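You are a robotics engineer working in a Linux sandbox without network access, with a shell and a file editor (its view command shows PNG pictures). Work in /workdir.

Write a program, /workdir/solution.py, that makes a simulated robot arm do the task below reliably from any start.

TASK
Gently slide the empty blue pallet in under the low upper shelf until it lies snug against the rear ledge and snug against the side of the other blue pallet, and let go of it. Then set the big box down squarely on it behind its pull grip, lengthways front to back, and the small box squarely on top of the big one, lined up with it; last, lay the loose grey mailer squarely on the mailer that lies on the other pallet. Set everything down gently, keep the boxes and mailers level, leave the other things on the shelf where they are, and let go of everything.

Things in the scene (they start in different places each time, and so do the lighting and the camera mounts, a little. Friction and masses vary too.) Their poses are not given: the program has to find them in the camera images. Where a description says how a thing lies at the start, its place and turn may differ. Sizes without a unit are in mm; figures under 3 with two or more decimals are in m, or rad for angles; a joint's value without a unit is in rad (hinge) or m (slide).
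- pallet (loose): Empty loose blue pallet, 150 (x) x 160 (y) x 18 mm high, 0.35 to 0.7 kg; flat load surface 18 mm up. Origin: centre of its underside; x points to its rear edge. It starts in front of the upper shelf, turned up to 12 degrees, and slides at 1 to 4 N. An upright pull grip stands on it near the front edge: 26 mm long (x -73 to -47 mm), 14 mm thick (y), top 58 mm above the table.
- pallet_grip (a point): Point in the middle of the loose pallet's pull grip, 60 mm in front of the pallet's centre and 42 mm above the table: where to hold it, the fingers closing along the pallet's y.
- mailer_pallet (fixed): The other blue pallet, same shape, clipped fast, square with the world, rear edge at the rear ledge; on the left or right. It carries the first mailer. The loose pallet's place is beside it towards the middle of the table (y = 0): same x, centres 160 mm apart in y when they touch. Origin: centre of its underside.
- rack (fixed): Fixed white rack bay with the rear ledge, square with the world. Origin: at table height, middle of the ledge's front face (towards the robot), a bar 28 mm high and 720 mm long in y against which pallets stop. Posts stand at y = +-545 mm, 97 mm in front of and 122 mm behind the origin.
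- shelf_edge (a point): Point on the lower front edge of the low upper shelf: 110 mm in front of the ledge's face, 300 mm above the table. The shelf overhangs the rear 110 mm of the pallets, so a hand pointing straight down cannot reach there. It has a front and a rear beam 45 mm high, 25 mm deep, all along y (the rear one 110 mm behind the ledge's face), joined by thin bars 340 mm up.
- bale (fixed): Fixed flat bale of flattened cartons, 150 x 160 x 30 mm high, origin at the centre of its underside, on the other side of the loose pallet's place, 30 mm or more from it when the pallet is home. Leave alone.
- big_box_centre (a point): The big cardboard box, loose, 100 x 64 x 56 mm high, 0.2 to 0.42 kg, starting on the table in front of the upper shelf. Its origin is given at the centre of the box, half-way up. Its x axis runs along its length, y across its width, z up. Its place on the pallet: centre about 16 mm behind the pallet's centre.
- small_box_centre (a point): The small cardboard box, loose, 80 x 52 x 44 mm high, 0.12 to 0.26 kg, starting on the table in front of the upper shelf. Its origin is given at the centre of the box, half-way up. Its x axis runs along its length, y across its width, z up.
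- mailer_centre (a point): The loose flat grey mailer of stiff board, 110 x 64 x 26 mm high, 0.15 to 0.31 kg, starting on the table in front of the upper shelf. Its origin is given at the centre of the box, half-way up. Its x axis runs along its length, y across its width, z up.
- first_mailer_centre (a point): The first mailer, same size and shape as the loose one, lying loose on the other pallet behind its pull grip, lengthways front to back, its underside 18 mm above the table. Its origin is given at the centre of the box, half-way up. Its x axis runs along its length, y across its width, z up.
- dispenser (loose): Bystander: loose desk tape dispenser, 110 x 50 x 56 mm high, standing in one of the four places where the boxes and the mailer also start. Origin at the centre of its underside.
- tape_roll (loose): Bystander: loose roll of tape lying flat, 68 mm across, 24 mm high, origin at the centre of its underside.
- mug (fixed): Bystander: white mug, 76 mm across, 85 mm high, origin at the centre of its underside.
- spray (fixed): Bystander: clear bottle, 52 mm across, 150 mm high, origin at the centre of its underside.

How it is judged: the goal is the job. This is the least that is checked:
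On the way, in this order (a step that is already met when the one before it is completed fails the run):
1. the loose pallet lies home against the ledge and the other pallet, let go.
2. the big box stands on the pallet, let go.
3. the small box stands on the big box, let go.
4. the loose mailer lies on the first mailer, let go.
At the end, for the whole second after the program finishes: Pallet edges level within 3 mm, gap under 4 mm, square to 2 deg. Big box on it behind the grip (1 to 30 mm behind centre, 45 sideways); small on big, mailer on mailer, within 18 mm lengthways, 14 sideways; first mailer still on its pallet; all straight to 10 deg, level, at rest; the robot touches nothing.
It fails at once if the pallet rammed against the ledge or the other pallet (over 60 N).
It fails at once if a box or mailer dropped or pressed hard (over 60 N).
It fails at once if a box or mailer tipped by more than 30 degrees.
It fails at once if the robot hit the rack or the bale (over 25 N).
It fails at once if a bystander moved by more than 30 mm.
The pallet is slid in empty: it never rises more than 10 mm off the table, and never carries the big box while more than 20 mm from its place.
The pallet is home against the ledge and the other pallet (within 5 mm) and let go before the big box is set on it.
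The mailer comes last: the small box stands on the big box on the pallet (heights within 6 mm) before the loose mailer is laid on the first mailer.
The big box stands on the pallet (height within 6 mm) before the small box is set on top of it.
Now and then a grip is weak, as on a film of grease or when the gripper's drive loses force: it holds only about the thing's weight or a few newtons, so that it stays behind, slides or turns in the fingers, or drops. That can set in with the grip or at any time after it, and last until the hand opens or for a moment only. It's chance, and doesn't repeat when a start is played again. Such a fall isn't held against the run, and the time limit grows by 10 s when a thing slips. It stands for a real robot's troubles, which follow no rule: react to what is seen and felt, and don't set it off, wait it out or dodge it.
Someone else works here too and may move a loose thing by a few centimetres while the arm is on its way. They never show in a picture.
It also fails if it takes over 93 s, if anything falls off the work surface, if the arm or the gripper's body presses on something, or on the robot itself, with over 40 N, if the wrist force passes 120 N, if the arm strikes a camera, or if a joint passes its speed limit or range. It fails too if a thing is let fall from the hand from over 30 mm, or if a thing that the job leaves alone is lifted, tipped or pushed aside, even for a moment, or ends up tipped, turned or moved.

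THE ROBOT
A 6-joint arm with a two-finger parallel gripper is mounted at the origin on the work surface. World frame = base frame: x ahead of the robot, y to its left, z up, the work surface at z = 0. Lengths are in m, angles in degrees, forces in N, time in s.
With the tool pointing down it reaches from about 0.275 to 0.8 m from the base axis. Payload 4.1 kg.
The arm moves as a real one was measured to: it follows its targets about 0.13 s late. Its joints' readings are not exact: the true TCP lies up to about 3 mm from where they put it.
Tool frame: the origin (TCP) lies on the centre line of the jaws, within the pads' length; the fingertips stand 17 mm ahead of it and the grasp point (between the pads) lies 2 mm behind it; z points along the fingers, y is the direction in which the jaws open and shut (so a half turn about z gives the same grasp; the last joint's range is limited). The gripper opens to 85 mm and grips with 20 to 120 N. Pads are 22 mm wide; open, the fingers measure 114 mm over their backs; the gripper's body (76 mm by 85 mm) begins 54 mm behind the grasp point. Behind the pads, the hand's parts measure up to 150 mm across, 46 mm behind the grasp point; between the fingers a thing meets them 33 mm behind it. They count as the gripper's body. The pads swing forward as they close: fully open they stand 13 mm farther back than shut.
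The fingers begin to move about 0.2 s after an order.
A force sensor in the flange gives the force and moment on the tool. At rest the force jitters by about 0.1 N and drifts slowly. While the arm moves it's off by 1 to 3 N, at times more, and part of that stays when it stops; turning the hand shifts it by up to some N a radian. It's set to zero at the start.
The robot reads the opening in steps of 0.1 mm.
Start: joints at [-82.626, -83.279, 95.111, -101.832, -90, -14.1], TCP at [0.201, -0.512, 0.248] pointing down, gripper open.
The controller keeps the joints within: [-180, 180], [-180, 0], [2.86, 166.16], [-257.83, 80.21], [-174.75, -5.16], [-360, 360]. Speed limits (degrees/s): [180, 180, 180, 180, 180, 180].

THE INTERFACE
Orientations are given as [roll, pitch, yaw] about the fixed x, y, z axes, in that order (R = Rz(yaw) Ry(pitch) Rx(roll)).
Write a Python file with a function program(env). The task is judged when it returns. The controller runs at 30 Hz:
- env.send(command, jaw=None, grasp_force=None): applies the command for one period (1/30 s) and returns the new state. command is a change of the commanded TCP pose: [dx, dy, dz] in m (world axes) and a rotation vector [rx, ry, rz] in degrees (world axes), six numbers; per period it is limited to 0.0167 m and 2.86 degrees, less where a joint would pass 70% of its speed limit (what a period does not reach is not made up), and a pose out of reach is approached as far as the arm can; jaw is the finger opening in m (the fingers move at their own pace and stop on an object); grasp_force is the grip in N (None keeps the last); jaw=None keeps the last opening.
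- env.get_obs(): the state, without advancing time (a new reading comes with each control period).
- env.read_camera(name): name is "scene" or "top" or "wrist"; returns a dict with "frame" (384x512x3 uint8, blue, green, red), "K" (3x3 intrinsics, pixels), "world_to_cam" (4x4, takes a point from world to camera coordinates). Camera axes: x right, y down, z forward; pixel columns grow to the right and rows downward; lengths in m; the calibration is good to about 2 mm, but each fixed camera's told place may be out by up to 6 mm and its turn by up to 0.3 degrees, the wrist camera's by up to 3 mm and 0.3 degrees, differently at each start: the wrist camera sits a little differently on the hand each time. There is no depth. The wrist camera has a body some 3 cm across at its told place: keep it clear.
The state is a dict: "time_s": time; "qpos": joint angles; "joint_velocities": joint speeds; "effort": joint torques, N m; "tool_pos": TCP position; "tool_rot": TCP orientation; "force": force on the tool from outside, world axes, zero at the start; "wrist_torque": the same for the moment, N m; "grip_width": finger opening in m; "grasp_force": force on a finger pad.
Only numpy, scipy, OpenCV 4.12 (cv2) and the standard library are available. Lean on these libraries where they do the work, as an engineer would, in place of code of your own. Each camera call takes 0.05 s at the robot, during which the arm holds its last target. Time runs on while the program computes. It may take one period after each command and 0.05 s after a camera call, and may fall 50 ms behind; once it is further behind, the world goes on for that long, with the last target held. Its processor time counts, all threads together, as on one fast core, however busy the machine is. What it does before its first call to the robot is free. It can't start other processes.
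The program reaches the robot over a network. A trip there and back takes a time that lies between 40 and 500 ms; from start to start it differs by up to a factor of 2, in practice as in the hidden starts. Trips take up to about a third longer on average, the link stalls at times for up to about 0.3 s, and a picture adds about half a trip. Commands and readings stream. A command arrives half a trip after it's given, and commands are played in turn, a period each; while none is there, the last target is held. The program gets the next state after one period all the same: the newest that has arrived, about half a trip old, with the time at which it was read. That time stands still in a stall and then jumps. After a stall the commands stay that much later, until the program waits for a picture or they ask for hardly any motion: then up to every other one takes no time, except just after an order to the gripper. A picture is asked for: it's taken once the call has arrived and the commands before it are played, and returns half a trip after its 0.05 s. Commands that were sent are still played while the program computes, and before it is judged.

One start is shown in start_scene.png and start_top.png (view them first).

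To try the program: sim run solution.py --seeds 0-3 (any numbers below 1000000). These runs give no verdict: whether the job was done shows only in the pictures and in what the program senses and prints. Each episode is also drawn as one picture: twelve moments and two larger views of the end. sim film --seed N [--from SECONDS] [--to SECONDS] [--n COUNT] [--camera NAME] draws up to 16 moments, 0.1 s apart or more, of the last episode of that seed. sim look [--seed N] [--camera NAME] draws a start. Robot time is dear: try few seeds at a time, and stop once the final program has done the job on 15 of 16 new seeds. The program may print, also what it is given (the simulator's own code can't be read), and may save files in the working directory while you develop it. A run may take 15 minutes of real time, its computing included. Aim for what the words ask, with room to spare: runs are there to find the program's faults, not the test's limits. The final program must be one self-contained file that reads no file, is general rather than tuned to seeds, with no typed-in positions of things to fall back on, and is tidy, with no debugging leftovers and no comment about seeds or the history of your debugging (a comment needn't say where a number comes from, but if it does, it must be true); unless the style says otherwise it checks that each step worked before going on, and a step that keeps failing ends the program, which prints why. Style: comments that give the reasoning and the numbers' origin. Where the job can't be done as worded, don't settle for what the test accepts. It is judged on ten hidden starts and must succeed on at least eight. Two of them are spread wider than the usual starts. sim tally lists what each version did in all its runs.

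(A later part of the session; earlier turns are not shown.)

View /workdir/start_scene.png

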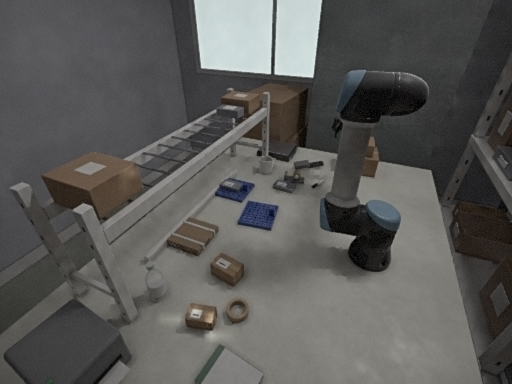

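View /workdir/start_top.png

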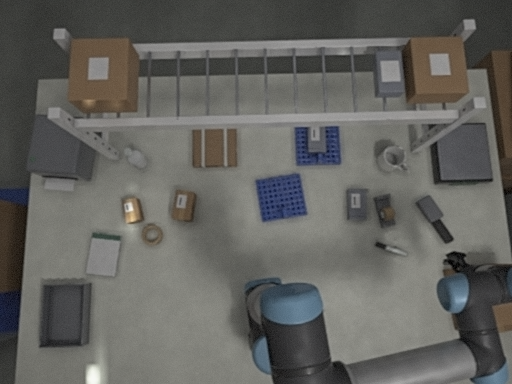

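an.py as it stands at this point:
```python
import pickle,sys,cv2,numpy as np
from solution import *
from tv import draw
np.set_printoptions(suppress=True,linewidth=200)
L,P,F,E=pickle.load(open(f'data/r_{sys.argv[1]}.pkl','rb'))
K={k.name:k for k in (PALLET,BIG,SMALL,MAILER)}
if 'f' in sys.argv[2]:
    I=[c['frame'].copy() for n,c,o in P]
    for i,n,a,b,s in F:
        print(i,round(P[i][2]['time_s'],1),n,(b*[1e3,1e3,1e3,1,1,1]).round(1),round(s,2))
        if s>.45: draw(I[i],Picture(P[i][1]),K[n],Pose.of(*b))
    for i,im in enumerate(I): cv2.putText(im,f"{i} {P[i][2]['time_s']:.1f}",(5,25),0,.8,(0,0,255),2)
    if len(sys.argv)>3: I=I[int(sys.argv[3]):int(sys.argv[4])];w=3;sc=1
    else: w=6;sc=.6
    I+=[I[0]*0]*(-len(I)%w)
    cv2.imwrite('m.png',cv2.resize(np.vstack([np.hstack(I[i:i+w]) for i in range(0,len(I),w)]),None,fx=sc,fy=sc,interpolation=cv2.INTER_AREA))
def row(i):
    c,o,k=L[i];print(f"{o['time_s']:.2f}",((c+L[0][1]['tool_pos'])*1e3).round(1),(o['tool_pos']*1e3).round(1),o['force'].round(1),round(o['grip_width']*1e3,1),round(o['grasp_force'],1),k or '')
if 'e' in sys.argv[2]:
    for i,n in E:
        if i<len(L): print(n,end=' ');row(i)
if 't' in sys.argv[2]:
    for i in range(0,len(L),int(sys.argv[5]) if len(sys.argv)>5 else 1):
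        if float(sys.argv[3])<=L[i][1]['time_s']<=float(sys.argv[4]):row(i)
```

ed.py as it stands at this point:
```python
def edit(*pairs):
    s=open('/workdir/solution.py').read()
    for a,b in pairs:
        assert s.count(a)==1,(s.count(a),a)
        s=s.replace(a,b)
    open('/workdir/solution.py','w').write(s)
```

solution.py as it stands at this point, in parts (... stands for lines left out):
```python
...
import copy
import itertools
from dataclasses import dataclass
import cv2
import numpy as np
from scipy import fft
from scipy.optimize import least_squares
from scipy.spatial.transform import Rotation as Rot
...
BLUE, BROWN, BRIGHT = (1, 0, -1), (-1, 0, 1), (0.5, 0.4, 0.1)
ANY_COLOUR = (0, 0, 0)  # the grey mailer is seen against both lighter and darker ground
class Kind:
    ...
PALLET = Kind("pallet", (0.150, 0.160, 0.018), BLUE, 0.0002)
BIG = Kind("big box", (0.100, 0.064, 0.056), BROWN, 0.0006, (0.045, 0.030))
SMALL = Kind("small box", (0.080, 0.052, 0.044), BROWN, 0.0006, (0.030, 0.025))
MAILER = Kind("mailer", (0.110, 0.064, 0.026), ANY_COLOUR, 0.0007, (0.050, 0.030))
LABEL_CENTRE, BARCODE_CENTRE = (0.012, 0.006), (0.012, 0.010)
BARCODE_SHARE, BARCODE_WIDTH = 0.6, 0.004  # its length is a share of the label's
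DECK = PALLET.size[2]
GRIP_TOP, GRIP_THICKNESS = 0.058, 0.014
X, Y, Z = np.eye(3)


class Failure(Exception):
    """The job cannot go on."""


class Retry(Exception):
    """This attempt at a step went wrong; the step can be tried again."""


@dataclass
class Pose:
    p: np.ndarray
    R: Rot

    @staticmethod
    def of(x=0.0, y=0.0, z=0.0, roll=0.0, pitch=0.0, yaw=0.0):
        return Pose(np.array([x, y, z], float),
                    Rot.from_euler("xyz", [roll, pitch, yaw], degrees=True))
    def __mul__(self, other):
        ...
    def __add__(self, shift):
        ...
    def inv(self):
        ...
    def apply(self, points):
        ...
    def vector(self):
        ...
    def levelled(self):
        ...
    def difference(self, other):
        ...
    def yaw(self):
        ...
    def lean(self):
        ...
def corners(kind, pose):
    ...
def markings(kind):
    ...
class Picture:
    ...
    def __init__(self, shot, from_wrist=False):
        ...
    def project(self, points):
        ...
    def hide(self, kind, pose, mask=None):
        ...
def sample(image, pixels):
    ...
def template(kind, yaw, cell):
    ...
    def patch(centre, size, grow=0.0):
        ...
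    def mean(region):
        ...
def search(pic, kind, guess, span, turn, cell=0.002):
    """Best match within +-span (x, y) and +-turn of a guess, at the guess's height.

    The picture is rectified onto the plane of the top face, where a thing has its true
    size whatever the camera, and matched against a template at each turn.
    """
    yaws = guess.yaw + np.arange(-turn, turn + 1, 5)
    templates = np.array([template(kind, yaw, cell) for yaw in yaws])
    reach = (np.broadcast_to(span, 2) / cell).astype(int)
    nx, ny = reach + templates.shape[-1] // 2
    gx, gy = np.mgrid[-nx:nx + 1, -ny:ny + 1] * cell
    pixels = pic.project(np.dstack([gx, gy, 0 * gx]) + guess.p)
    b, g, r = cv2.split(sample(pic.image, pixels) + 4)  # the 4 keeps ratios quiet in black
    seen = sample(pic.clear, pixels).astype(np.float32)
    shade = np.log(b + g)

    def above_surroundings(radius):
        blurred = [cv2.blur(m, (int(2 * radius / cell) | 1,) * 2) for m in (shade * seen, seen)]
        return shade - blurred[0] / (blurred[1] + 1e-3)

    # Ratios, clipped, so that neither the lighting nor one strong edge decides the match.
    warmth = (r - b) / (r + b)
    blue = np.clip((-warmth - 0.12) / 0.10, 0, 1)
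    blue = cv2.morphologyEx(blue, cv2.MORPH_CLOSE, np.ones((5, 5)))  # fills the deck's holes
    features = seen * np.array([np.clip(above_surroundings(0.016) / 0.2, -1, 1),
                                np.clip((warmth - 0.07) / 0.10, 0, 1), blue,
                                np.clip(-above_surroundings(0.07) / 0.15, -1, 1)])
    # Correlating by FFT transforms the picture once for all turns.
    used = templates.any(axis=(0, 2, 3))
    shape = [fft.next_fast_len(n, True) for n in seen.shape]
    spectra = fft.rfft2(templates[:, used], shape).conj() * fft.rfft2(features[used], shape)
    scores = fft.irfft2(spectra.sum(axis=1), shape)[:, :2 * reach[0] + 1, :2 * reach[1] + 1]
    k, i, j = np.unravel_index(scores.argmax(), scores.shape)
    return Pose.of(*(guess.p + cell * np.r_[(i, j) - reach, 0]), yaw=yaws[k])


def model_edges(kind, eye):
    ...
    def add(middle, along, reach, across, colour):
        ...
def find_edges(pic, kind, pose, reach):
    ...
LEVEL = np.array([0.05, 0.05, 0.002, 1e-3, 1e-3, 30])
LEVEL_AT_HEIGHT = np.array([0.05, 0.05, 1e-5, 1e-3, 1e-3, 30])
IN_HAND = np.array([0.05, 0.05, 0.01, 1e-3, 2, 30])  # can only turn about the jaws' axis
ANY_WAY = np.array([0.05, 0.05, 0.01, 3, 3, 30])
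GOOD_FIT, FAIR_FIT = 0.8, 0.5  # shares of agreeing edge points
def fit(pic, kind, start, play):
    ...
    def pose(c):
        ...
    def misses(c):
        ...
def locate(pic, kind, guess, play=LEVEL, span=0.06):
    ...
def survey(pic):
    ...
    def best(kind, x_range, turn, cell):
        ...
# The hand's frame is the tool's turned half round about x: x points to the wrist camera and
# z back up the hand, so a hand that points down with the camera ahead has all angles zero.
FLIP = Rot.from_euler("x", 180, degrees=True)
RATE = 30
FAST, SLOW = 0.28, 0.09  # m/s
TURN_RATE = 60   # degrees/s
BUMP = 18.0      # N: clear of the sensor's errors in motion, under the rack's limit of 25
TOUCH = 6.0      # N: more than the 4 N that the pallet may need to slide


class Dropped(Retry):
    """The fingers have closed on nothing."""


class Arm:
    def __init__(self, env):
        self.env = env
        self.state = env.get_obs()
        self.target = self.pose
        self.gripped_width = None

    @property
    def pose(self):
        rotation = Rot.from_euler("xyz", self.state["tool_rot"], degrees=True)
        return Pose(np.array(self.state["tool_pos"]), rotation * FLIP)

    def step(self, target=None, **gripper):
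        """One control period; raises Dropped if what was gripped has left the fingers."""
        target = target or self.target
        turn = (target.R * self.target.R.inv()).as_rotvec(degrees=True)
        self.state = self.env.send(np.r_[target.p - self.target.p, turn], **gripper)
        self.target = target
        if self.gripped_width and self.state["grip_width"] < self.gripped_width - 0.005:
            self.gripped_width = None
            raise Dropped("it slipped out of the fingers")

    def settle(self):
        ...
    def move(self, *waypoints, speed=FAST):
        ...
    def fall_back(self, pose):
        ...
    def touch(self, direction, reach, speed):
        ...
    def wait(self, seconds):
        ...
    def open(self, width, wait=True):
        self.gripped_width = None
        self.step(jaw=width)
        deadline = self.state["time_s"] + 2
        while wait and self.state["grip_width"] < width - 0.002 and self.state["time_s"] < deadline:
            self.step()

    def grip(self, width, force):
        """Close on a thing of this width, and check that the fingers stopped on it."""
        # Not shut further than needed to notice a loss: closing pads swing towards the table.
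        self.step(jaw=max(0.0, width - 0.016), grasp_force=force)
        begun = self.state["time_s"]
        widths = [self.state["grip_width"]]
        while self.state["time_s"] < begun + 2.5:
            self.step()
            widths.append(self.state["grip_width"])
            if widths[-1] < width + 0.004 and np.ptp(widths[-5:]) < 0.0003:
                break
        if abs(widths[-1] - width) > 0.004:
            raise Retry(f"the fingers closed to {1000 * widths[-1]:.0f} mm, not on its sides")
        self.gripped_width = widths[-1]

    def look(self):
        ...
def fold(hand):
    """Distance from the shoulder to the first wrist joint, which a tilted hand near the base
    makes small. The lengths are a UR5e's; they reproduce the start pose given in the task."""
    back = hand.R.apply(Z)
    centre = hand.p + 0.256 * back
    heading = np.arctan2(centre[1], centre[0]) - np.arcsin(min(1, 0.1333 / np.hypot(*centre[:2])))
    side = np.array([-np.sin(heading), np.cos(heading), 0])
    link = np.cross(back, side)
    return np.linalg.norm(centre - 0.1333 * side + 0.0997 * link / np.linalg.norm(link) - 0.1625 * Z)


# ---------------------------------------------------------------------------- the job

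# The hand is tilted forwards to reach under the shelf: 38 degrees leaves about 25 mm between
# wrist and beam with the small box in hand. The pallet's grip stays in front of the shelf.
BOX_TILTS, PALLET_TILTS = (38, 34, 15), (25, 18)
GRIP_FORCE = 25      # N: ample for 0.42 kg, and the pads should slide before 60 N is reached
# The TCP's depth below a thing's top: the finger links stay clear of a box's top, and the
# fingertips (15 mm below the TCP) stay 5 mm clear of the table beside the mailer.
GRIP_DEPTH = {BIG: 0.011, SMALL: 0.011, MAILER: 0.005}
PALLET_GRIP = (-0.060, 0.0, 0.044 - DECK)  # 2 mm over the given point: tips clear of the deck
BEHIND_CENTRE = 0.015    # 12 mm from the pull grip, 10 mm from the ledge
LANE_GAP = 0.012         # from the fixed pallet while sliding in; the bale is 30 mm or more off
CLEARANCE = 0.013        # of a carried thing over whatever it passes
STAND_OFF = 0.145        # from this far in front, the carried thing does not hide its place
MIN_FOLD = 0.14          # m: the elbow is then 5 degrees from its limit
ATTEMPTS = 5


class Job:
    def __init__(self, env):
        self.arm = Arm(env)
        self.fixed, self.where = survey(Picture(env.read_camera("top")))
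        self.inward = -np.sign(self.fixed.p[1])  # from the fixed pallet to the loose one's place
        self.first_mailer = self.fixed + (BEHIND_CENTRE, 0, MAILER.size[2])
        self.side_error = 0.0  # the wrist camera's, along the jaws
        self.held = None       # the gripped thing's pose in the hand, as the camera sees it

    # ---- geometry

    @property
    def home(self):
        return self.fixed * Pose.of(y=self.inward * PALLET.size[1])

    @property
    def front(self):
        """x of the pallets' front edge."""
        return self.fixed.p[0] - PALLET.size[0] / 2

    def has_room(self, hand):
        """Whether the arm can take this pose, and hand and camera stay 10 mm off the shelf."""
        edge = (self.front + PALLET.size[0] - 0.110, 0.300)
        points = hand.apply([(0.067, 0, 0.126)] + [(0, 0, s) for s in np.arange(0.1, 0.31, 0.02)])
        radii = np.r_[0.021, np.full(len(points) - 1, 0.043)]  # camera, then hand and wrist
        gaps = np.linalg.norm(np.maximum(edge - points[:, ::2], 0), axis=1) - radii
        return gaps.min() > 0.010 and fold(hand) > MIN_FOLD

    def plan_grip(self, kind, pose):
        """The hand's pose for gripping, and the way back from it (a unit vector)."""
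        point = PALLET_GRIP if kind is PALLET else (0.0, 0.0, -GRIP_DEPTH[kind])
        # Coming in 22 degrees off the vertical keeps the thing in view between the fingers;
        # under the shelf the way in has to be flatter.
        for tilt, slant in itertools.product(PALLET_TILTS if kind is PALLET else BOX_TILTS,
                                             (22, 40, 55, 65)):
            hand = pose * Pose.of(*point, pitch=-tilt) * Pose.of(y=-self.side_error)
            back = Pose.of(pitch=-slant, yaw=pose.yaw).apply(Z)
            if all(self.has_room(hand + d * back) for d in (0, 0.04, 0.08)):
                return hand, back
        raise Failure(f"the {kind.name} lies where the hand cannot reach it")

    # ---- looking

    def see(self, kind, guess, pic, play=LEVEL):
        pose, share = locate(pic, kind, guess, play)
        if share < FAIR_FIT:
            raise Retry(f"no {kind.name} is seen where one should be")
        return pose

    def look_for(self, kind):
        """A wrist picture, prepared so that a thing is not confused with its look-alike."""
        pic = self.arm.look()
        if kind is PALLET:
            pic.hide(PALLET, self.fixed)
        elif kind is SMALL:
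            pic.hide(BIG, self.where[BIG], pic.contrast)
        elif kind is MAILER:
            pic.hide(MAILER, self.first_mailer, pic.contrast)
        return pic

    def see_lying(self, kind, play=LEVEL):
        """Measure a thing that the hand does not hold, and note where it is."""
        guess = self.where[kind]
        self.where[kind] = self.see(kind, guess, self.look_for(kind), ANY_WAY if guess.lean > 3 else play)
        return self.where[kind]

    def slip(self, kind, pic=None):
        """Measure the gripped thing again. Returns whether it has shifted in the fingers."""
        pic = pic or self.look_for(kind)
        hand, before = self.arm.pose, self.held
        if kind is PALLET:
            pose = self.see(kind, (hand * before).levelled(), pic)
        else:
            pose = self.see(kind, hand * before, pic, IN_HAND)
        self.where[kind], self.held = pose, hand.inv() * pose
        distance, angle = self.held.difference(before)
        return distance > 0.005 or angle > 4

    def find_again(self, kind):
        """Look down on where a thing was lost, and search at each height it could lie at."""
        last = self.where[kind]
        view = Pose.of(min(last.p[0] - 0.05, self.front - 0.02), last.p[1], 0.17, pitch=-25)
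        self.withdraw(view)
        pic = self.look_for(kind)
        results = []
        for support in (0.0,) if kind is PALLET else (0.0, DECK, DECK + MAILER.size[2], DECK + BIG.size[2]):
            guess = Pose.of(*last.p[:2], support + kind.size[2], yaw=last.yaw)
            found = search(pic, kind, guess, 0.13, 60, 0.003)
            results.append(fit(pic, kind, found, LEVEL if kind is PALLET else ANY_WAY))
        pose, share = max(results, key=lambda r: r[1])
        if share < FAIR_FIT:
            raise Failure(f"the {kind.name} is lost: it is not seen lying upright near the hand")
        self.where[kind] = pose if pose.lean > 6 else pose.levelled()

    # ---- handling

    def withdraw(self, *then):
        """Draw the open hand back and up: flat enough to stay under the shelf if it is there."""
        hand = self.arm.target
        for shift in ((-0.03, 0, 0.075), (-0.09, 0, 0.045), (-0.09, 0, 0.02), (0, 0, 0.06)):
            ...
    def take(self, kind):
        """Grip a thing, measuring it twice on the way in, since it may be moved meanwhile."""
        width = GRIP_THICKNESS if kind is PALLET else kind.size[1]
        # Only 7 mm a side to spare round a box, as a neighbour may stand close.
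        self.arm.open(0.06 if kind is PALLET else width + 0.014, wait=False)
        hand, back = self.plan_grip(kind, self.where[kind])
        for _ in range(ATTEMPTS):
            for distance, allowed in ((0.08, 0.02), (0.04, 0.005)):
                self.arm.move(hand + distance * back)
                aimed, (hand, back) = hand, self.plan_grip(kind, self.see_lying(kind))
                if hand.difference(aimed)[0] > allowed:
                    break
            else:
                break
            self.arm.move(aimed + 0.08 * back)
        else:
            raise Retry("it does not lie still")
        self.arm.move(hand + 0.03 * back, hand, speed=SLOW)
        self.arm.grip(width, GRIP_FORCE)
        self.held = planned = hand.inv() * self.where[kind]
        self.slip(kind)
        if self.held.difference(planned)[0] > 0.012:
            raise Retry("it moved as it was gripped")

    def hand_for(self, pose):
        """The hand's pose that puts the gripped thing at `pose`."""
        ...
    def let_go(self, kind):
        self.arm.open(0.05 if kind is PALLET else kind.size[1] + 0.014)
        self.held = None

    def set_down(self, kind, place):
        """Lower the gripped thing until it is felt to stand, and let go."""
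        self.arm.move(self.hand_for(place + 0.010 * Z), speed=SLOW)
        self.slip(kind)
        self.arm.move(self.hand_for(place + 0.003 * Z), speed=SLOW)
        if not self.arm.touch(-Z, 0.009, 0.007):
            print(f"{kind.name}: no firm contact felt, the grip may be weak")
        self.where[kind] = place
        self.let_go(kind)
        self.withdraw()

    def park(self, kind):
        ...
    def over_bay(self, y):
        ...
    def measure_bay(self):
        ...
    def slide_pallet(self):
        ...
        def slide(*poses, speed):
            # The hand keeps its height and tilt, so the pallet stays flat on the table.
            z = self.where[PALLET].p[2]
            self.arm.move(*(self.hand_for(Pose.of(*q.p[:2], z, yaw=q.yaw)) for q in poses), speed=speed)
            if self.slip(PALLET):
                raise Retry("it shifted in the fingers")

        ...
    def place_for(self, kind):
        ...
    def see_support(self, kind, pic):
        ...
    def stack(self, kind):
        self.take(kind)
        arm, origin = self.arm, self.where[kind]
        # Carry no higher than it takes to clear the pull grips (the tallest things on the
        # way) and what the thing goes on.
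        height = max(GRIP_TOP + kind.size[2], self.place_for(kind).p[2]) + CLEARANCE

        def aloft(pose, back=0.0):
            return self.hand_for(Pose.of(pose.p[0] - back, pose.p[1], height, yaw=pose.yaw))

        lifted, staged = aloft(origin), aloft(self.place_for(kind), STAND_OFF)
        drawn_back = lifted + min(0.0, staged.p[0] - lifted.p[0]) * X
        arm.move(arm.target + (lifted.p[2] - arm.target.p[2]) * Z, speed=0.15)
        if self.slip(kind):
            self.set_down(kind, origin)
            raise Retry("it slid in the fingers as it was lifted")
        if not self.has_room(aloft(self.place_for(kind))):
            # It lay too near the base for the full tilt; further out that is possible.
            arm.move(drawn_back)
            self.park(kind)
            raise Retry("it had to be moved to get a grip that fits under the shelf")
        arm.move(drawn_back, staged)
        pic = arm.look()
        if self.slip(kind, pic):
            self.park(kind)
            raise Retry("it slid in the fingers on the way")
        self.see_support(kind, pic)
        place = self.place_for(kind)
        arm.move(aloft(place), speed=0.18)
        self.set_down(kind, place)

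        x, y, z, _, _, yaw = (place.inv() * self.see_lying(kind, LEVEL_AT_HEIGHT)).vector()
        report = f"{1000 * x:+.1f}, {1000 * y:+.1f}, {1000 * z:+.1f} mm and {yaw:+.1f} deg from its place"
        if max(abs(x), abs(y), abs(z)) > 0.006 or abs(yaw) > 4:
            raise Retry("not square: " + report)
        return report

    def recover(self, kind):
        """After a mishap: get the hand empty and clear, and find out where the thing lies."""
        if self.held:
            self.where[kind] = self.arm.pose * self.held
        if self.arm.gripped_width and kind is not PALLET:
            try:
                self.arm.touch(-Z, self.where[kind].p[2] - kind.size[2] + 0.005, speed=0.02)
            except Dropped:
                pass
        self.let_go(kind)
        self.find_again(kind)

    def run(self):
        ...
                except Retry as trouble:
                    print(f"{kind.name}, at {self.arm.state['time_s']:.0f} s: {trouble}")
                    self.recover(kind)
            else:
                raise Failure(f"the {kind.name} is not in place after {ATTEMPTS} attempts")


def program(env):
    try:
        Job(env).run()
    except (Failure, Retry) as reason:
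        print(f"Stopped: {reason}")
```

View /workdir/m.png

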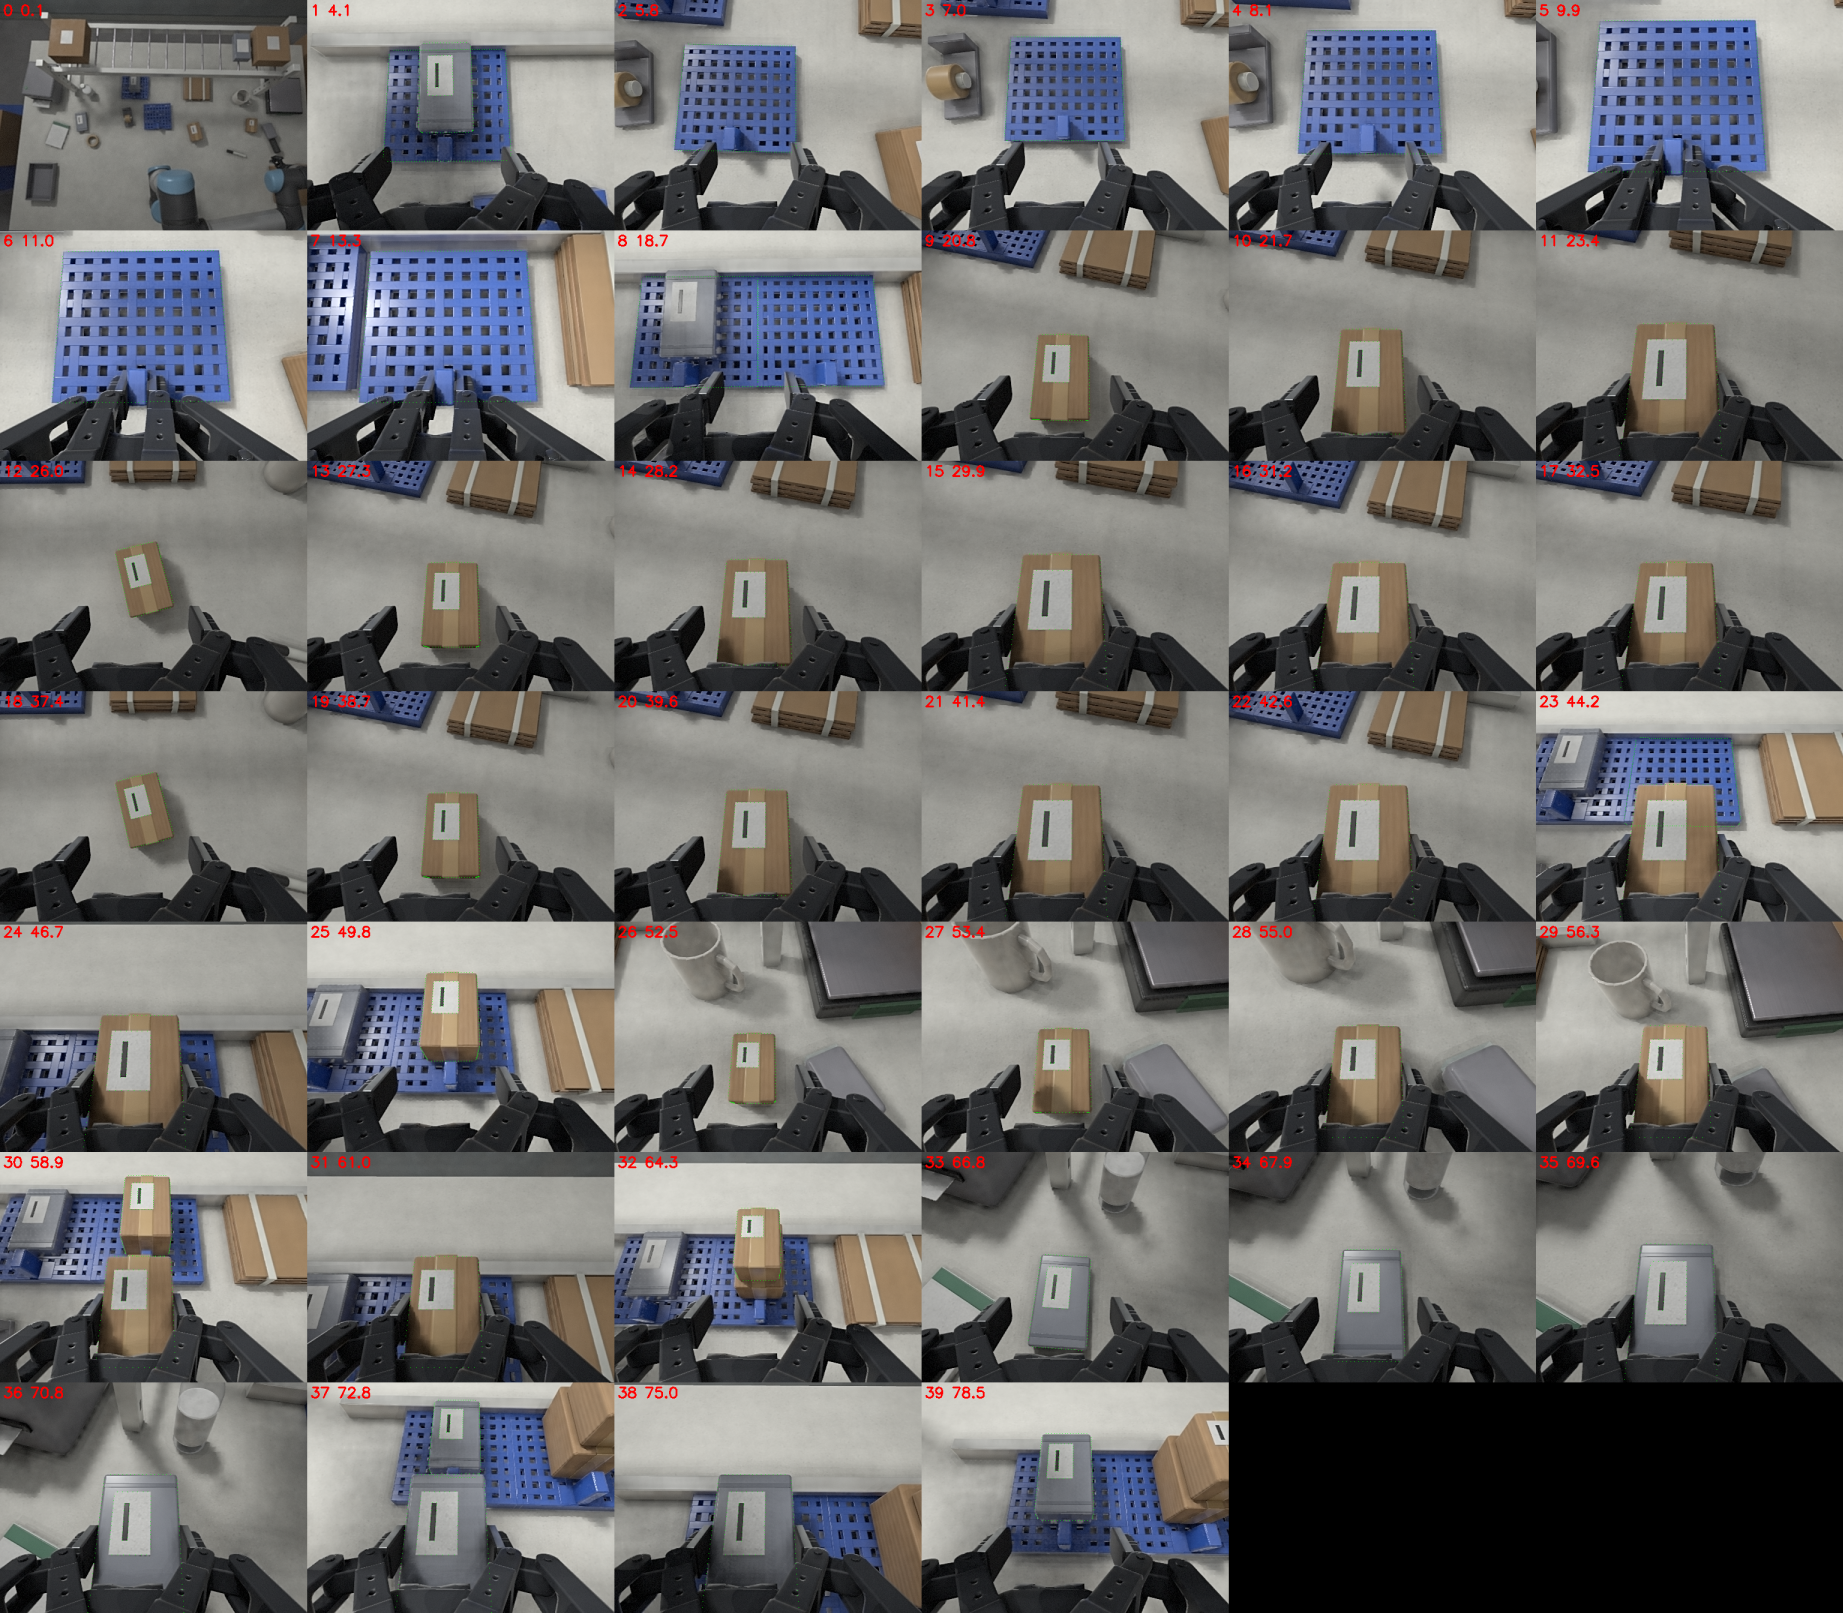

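```bash
cd /workdir; python3 an.py 154033 fe 3 9| cut -c1-120 | grep -v -e box -e mailer | head -32; python3 an.py 154033 t 8 12 3
```

View /workdir/m.png

```text
1 4.1 pallet [660.9 185.5  18.3   0.    0.    0.6] 0.92
2 5.7 pallet [467.9  85.4  17.7  -0.   -0.    1.6] 0.98
3 6.6 pallet [467.9  85.3  17.8  -0.   -0.    1.5] 0.95
4 8.5 pallet [468.3  82.5  17.9  -0.    0.    1.9] 0.94
5 9.7 pallet [468.3  13.6  17.9  -0.    0.    0.6] 0.94
6 11.9 pallet [650.1  13.2  18.3  -0.   -0.    0.4] 0.91
7 19.1 pallet [662.   26.1  18.3   0.    0.    0.6] 0.94
7 19.1 pallet [660.3 185.4  18.3  -0.    0.    0.6] 0.98
12 27.4 pallet [660.4  26.3  18.3  -0.    0.    0.5] 0.92
move 0.40 [ 201.4 -511.7  248.3] [ 201.3 -511.8  248.3] [0.1 0.1 0.2] 85.4 0.0 
look 4.21 [597.5 185.  110. ] [597.5 185.  110. ] [-6.4 -2.1 -2.2] 85.4 0.0 {'jaw': 0.06}
open 4.21 [597.5 185.  110. ] [597.5 185.  110. ] [-6.4 -2.1 -2.2] 85.4 0.0 {'jaw': 0.06}
move 4.25 [597.4 184.9 110. ] [597.5 185.  110. ] [-6.3 -1.8 -2. ] 85.4 0.0 
look 5.77 [387.6  85.  118.1] [387.6  85.  118.2] [-5.1 -2.5 -2.8] 59.9 0.0 
move 5.77 [387.6  85.  118.1] [387.6  85.  118.2] [-5.1 -2.5 -2.8] 59.9 0.0 
look 6.67 [393.   83.4  80.8] [393.   83.4  80.8] [-5.8 -2.4 -1.4] 59.9 0.0 
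move 6.67 [393.   83.4  80.8] [393.   83.4  80.8] [-5.8 -2.4 -1.4] 59.9 0.0 
grip 7.67 [407.9  83.7  43.8] [407.9  83.7  43.8] [-5.  -1.9 -2.6] 59.9 0.0 {'jaw': 0.0, 'grasp_force': 25}
look 8.53 [407.9  83.7  43.8] [408.   83.7  43.9] [-5.7 -1.9 -0.8] 13.6 24.5 
move 8.53 [407.9  83.7  43.8] [408.   83.7  43.9] [-5.7 -1.9 -0.8] 13.6 24.5 
look 9.76 [408.1  16.1  43.9] [408.   16.2  43.9] [-5.7 -1.7 -2.7] 13.6 24.4 
move 9.76 [408.1  16.1  43.9] [408.   16.2  43.9] [-5.7 -1.7 -2.7] 13.6 24.4 
look 11.93 [590.3  16.   43.9] [590.2  16.   44. ] [-7.4 -2.7 -0.5] 13.6 25.0 
move 11.93 [590.3  16.   43.9] [590.2  16.   44. ] [-7.4 -2.7 -0.5] 13.6 25.0 
touch 12.69 [599.6  25.4  43.9] [599.5  25.   44. ] [-7.1 -3.7 -0.9] 13.6 25.0 
touch 13.93 [599.7  29.   43.9] [599.7  28.5  44. ] [-5.6 -7.5 -1.6] 13.6 24.9 
open 17.39 [606.5  29.   43.9] [606.1  28.6  43.8] [-8.2 -7.1 -1.5] 13.6 27.9 {'jaw': 0.05}
move 17.89 [606.4  29.   44. ] [606.5  29.   43.9] [-6.6 -2.5 -2.7] 49.9 0.0 
look 19.17 [590.9 105.5 110. ] [590.9 105.5 110. ] [-4.6 -3.1 -2.6] 50.0 0.0 {'jaw': 0.078}
open 19.17 [590.9 105.5 110. ] [590.9 105.5 110. ] [-4.6 -3.1 -2.6] 50.0 0.0 {'jaw': 0.078}
move 19.20 [590.8 105.6 110. ] [590.9 105.5 110. ] [-4.8 -3.6 -2.5] 50.0 0.0 
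look 21.09 [466.3 407.3 119.1] [466.3 407.3 119.2] [-4.3 -2.5 -3.3] 78.0 0.0 
8.07 [407.9  83.7  43.8] [407.9  83.7  43.8] [-4.6 -1.6 -2.2] 34.3 0.0 
8.16 [407.9  83.7  43.8] [407.9  83.7  43.8] [-4.8 -2.  -2.1] 21.8 0.0 
8.28 [407.9  83.7  43.8] [408.   83.7  43.9] [-5.4 -1.9 -0.6] 13.6 24.9 
8.38 [407.9  83.7  43.8] [408.   83.7  43.9] [-5.4 -2.  -1.1] 13.6 24.9 
8.59 [408.   82.7  43.8] [408.   83.7  43.9] [-5.4 -1.8 -0.9] 13.6 24.5 
8.69 [408.   76.8  43.9] [408.   83.4  43.9] [-5.8 -0.4 -0.8] 13.6 24.6 
8.79 [408.   65.9  43.9] [408.   80.4  43.9] [-5.  0. -2.] 13.6 24.5 
8.90 [408.   53.9  43.9] [408.   71.7  43.8] [-5.8 -1.8 -3.5] 13.6 24.4 
8.99 [408.1  41.9  43.9] [408.   62.2  43.8] [-6.  -1.7 -1.6] 13.6 24.4 
9.08 [408.1  29.9  43.9] [408.   51.7  43.8] [-7.2 -1.8 -2.4] 13.6 24.4 
9.19 [408.1  20.3  43.9] [408.1  38.9  43.8] [-5.4 -3.2 -3.2] 13.6 24.3 
9.29 [408.1  16.4  43.9] [408.1  27.7  43.9] [-4.4 -2.1 -3.9] 13.6 24.3 
9.39 [408.1  16.1  43.9] [408.1  20.   43.9] [-6.7 -1.8 -2.9] 13.6 24.3 
9.45 [408.1  16.1  43.9] [408.1  17.8  43.9] [-5.9 -1.6 -2.8] 13.6 24.4 
9.60 [408.1  16.1  43.9] [408.   16.3  43.9] [-5.4 -1.4 -2.4] 13.6 24.4 
9.82 [409.1  16.1  43.9] [408.   16.2  43.9] [-5.5 -1.7 -2.9] 13.6 24.4 
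9.93 [415.1  16.1  43.9] [408.3  16.1  43.9] [-6.7 -2.4 -1.6] 13.6 24.6 
10.03 [426.1  16.1  43.9] [410.7  16.1  43.8] [-8.7 -1.2 -3.7] 13.6 24.5 
10.12 [438.1  16.1  43.9] [417.8  16.   43.9] [-6.8 -1.1 -3.9] 13.6 24.4 
10.22 [450.1  16.1  43.9] [428.4  16.   43.9] [-8.5 -1.7 -3. ] 13.6 24.3 
10.33 [462.1  16.1  43.9] [441.1  16.   43.9] [-6.4 -2.6 -3.7] 13.6 24.4 
10.43 [474.1  16.1  43.9] [453.   16.   43.9] [-6.6 -2.4 -2.8] 13.6 24.4 
10.53 [486.1  16.1  43.9] [464.1  16.   43.9] [-7.6 -3.2 -1.4] 13.6 24.4 
10.62 [498.1  16.1  43.9] [476.1  16.   43.9] [-6.5 -3.3 -1.2] 13.6 24.5 
10.73 [510.1  16.   43.9] [489.1  16.   43.9] [-7.2 -3.2 -1.7] 13.6 24.5 
10.82 [522.1  16.   43.9] [500.1  16.   43.9] [-7.9 -4.  -1.2] 13.6 24.6 
10.93 [534.1  16.   43.9] [512.1  16.   44. ] [-7.6 -3.7 -1.8] 13.6 24.6 
11.03 [546.1  16.   43.9] [525.1  15.9  44. ] [-7.3 -3.2 -0.4] 13.6 24.6 
11.12 [558.1  16.   43.9] [535.2  15.9  44. ] [-8.8 -3.7 -1.2] 13.6 24.7 
11.22 [570.1  16.   43.9] [548.2  15.9  44. ] [-7.5 -2.1 -0.4] 13.6 24.7 
11.33 [581.4  16.   43.9] [561.2  15.9  44. ] [-8.9 -2.6 -0.8] 13.6 24.7 
11.43 [588.5  16.   43.9] [572.   15.9  44. ] [-7.  -4.1 -2.7] 13.6 24.8 
11.53 [590.2  16.   43.9] [582.2  15.9  44. ] [-7.1 -2.5 -1. ] 13.6 24.8 
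11.63 [590.2  16.   43.9] [588.2  16.   44.1] [-7.6 -3.1  0.9] 13.6 24.8 
11.73 [590.2  16.   43.9] [589.8  16.   44. ] [-6.5 -2.9 -0.4] 13.6 25.0 
11.96 [590.3  16.1  43.9] [590.3  16.   44. ] [-6.8 -2.6 -0.8] 13.6 25.0
```

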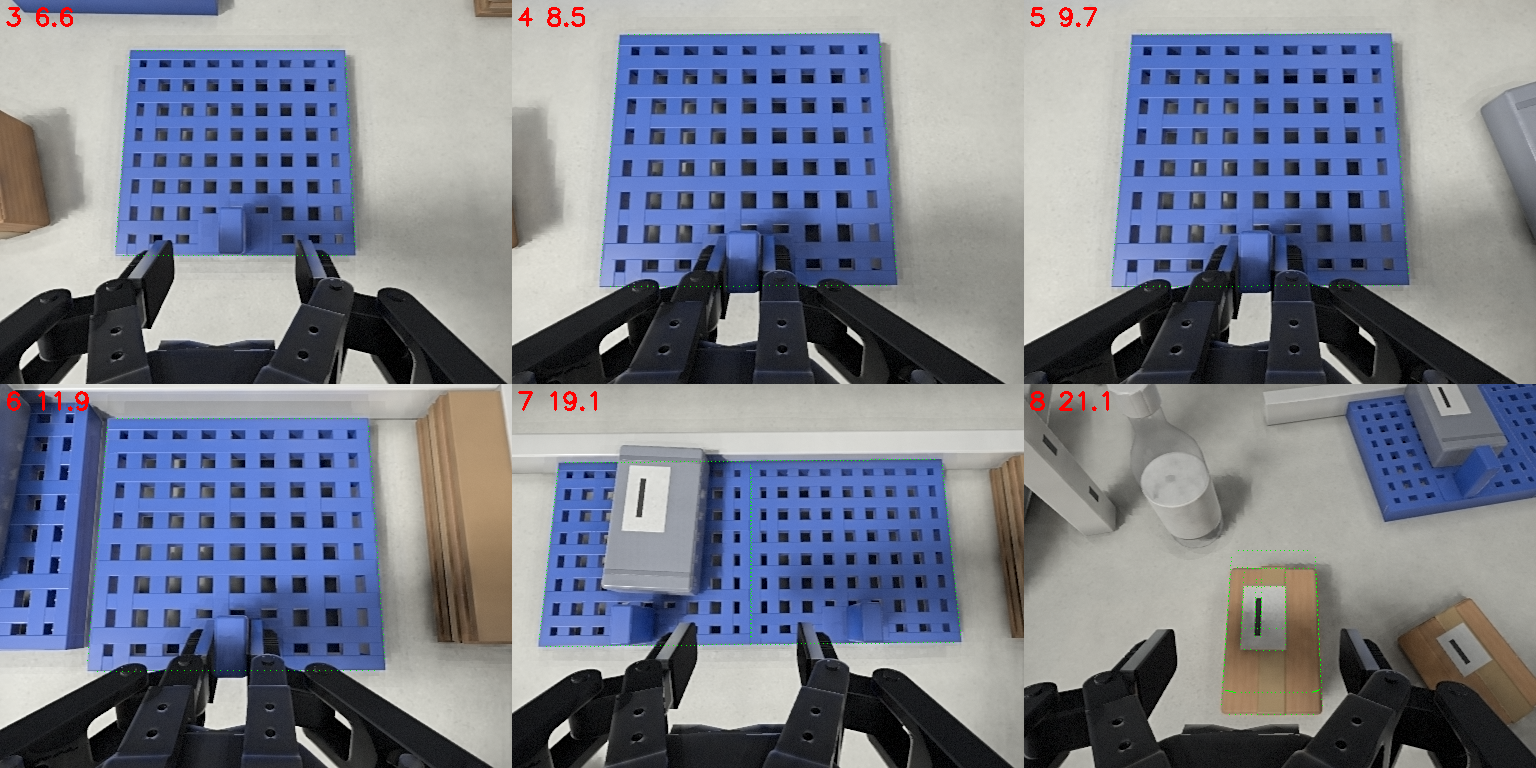

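```bash
cd /workdir; python3 - <<'E'
from ed import edit
s=open('solution.py').read()
def between(a,b): return s[s.index(a):s.index(b)]
edit(
("return self.fixed * Pose.of(y=self.inward * PALLET.size[1])",
 '''"""The loose pallet's place. The fixed pallet's measured yaw is camera error: it is
        kept, as the loose one is measured with the same, but must not shift the place."""
        return self.fixed + self.inward * PALLET.size[1] * Y'''),
('''class Dropped(Retry):
    """The fingers have closed on nothing."""


''',''),
('''    """This attempt at a step went wrong; the step can be tried again."""
''','''    """This attempt at a step went wrong; the step can be tried again."""


class Lost(Retry):
    """As Retry, but the thing has to be found again first."""
'''),
('raises Dropped if','raises Lost if'),('raise Dropped("it slipped','raise Lost("it slipped'),
('raise Retry(f"no {kind.name} is seen','raise Lost(f"no {kind.name} is seen'),
('''    def step(self, target=None''','''    @property
    def grip_is_weak(self):
        return self.state["grasp_force"] < GRIP_FORCE / 2

    def step(self, target=None'''),
("def grip(self, width, force):","def grip(self, width):"),("grasp_force=force","grasp_force=GRIP_FORCE"),
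("self.arm.grip(width, GRIP_FORCE)","self.arm.grip(width)"),
("GRIP_FORCE = 25      # N: ample for 0.42 kg, and the pads should slide before 60 N is reached\n",""),
("TOUCH = 6.0 ","GRIP_FORCE = 25  # N: ample for 0.42 kg, and the pads should slide before 60 N is reached\nTOUCH = 6.0 "),
(between("    def look_for(","    def see_lying("),'''    def look_alike(self, kind):
        """The kind and pose of what a thing ends up touching and could be confused with."""
        return {PALLET: (PALLET, self.fixed), SMALL: (BIG, self.where[BIG]),
                MAILER: (MAILER, self.first_mailer)}.get(kind)

    def look_for(self, kind):
        """A wrist picture in which no outline is expected against the thing's look-alike."""
        pic = self.arm.look()
        if self.look_alike(kind):
            pic.hide(*self.look_alike(kind), pic.clear if kind is PALLET else pic.contrast)
        return pic

'''),
(between("    def slip(","    # ---- handling"),'''    def slips(self, kind, pic=None):
        """Measure the gripped thing again. Returns whether the grip is giving way."""
        pic = pic or self.look_for(kind)
        hand, before = self.arm.pose, self.held
        if kind is PALLET:
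            pose, share = locate(pic, kind, (hand * before).levelled())
        else:
            pose, share = locate(pic, kind, hand * before, IN_HAND, span=0.03)
        if share < FAIR_FIT:
            return True
        self.where[kind], self.held = pose, hand.inv() * pose
        distance, angle = self.held.difference(before)
        return distance > 0.005 or angle > 4 or self.arm.grip_is_weak

    def find_again(self, kind):
        """Look down on where a thing was lost, and search at each height it could lie at."""
        last, other = self.where[kind], self.look_alike(kind)
        self.withdraw(Pose.of(np.clip(last.p[0] - 0.05, 0.33, self.front - 0.02), last.p[1], 0.17, pitch=-25))
        pic = self.look_for(kind)
        beside = copy.deepcopy(pic)
        if other:
            beside.hide(*other)
        places = [(beside, 0.0)]
        if kind is not PALLET:
            places += [(beside, DECK), (pic, other[1].p[2] if other else GRIP_TOP)]
        results = []
        for view, support in places:
            guess = Pose.of(*last.p[:2], support + kind.size[2], yaw=last.yaw)
            pose, share = fit(view, kind, search(view, kind, guess, 0.13, 60, 0.003),
                              LEVEL if kind is PALLET else ANY_WAY)
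            if not other or pose.difference(other[1])[0] > 0.015:
                results.append((share, pose))
        share, pose = max(results, key=lambda r: r[0], default=(0, None))
        if share < FAIR_FIT:
            raise Failure(f"the {kind.name} is lost: it is not seen lying upright near the hand")
        self.where[kind] = pose if pose.lean > 5 else pose.levelled()

'''),
('''        self.held = planned = hand.inv() * self.where[kind]
        self.slip(kind)
''','''        self.held = planned = hand.inv() * self.where[kind]
        self.slips(kind)
        if self.arm.grip_is_weak:  # felt before anything is lifted: simply grip afresh
            print(f"{kind.name}: the grip is weak, gripping again")
            self.arm.open(opening(kind))
            self.arm.grip(width)
'''),
('''        # Only 7 mm a side to spare round a box, as a neighbour may stand close.
        self.arm.open(0.06 if kind is PALLET else width + 0.014, wait=False)
''','''        self.arm.open(opening(kind), wait=False)
'''),
("self.arm.open(0.05 if kind is PALLET else kind.size[1] + 0.014)","self.arm.open(opening(kind))"),
('''class Job:''','''def opening(kind):
    """Only 7 mm a side to spare round a box or the mailer, as a neighbour may stand close."""
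    return 0.055 if kind is PALLET else kind.size[1] + 0.014


class Job:'''),
('''        self.slip(kind)
        self.arm.move''','''        self.slips(kind)
        self.arm.move'''),
("self.slip(PALLET)","self.slips(PALLET)"),("if self.slip(kind):","if self.slips(kind):"),("self.slip(kind, pic)","self.slips(kind, pic)"),
('''        self.see_support(kind, pic)
''','''        try:
            self.see_support(kind, pic)
        except Lost as doubt:
            print(f"{kind.name}: {doubt}; going by the earlier measurement")
'''),
("arm.move(aloft(place), speed=0.18)","arm.move(aloft(place), speed=0.24)"),
(between("    def recover(","def program("),'''    def recover(self, kind, trouble):
        """After a mishap: get the hand empty and clear, and know where the thing lies."""
        if self.held:
            self.where[kind] = self.arm.pose * self.held
        if self.arm.gripped_width and kind is not PALLET:
            self.park(kind)
        elif self.held or isinstance(trouble, Lost):
            self.let_go(kind)
            self.find_again(kind)
        elif not self.clear_of_things:
            self.let_go(kind)
            self.withdraw()

    def achieve(self, kind):
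        trouble = None
        for _ in range(ATTEMPTS):
            try:
                if trouble:
                    self.recover(kind, trouble)
                print(f"{kind.name}: {self.slide_pallet() if kind is PALLET else self.stack(kind)}")
                return
            except Retry as error:
                trouble = error
                print(f"{kind.name}, at {self.arm.state['time_s']:.0f} s: {trouble}")
        raise Failure(f"the {kind.name} is not in place after {ATTEMPTS} attempts")

    def run(self):
        self.measure_bay()
        for kind in (PALLET, BIG, SMALL, MAILER):
            self.achieve(kind)


'''),
("elif not self.clear_of_things:","elif np.linalg.norm(self.arm.target.p - self.where[kind].p) < 0.05 + 0.03 * (kind is PALLET):"),
)
E
grep -n "def see(" solution.py
cat > marg.py <<'E'
import pickle,glob,re
import solution as S, numpy as np, cv2, copy
src=open('solution.py').read().replace("yaw=yaws[k])","yaw=yaws[k]),scores.max()")
G={'__name__':'solution'};exec(src,G)
for f in sorted(glob.glob('data/p0*')):
    c=pickle.load(open(f,'rb'))['top'];pic=G['Picture'](c);out=[]
    for n,xr,t,cell in (('PALLET',.8,25,.005),('PALLET',.8,25,.005),('BIG',.665,45,.003),('SMALL',.665,45,.003),('MAILER',.665,45,.003)):
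        k=G[n];m=G['Pose'].of((.275+xr)/2,0,k.size[2])
        p,s=G['search'](pic,k,m,((xr-.275)/2,.545),t,cell);pic.hide(k,p)
        p2,s2=G['search'](pic,k,m,((xr-.275)/2,.545),t,cell);out.append(f"{n} {s:.2f}/{s2:.2f}")
    print(*out)
E
python3 marg.py
```

```text
540:    def see(self, kind, guess, pic, play=LEVEL):
PALLET 0.75/0.63 PALLET 0.63/0.00 BIG 0.93/0.56 SMALL 0.88/0.43 MAILER 0.83/0.45
PALLET 0.83/0.61 PALLET 0.61/0.00 BIG 0.98/0.52 SMALL 0.74/0.46 MAILER 0.61/0.56
PALLET 0.65/0.52 PALLET 0.52/0.00 BIG 0.91/0.52 SMALL 0.82/0.42 MAILER 0.66/0.52
PALLET 0.77/0.70 PALLET 0.70/0.02 BIG 0.99/0.58 SMALL 0.92/0.43 MAILER 0.76/0.43
PALLET 0.77/0.68 PALLET 0.68/0.00 BIG 0.94/0.56 SMALL 0.88/0.46 MAILER 0.85/0.45
PALLET 0.79/0.65 PALLET 0.65/0.00 BIG 0.96/0.54 SMALL 0.84/0.46 MAILER 0.76/0.53
PALLET 0.79/0.68 PALLET 0.68/0.00 BIG 1.07/0.57 SMALL 0.85/0.44 MAILER 0.76/0.52
PALLET 0.79/0.67 PALLET 0.67/0.00 BIG 1.00/0.53 SMALL 0.91/0.47 MAILER 0.70/0.44
PALLET 0.73/0.66 PALLET 0.66/0.00 BIG 0.98/0.55 SMALL 0.90/0.44 MAILER 0.72/0.45
PALLET 0.77/0.53 PALLET 0.53/0.00 BIG 1.03/0.59 SMALL 0.85/0.46 MAILER 0.69/0.55
PALLET 0.79/0.61 PALLET 0.61/0.00 BIG 0.90/0.50 SMALL 0.73/0.41 MAILER 0.79/0.45
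PALLET 0.74/0.61 PALLET 0.61/0.00 BIG 0.85/0.55 SMALL 0.80/0.38 MAILER 0.77/0.53
PALLET 0.77/0.67 PALLET 0.67/0.00 BIG 0.99/0.59 SMALL 0.89/0.43 MAILER 0.74/0.56
PALLET 0.73/0.60 PALLET 0.60/0.00 BIG 0.94/0.53 SMALL 0.77/0.44 MAILER 0.76/0.54
PALLET 0.78/0.69 PALLET 0.69/0.01 BIG 0.98/0.55 SMALL 0.93/0.45 MAILER 0.81/0.51
PALLET 0.75/0.62 PALLET 0.62/0.00 BIG 0.95/0.50 SMALL 0.85/0.44 MAILER 0.70/0.48
PALLET 0.64/0.53 PALLET 0.53/0.00 BIG 0.95/0.55 SMALL 0.80/0.40 MAILER 0.79/0.47
PALLET 0.77/0.64 PALLET 0.64/0.00 BIG 0.95/0.57 SMALL 0.87/0.45 MAILER 0.80/0.53
PALLET 0.77/0.64 PALLET 0.64/0.00 BIG 0.92/0.53 SMALL 0.83/0.46 MAILER 0.72/0.52
PALLET 0.78/0.54 PALLET 0.54/0.00 BIG 0.95/0.54 SMALL 0.86/0.45 MAILER 0.72/0.59
```

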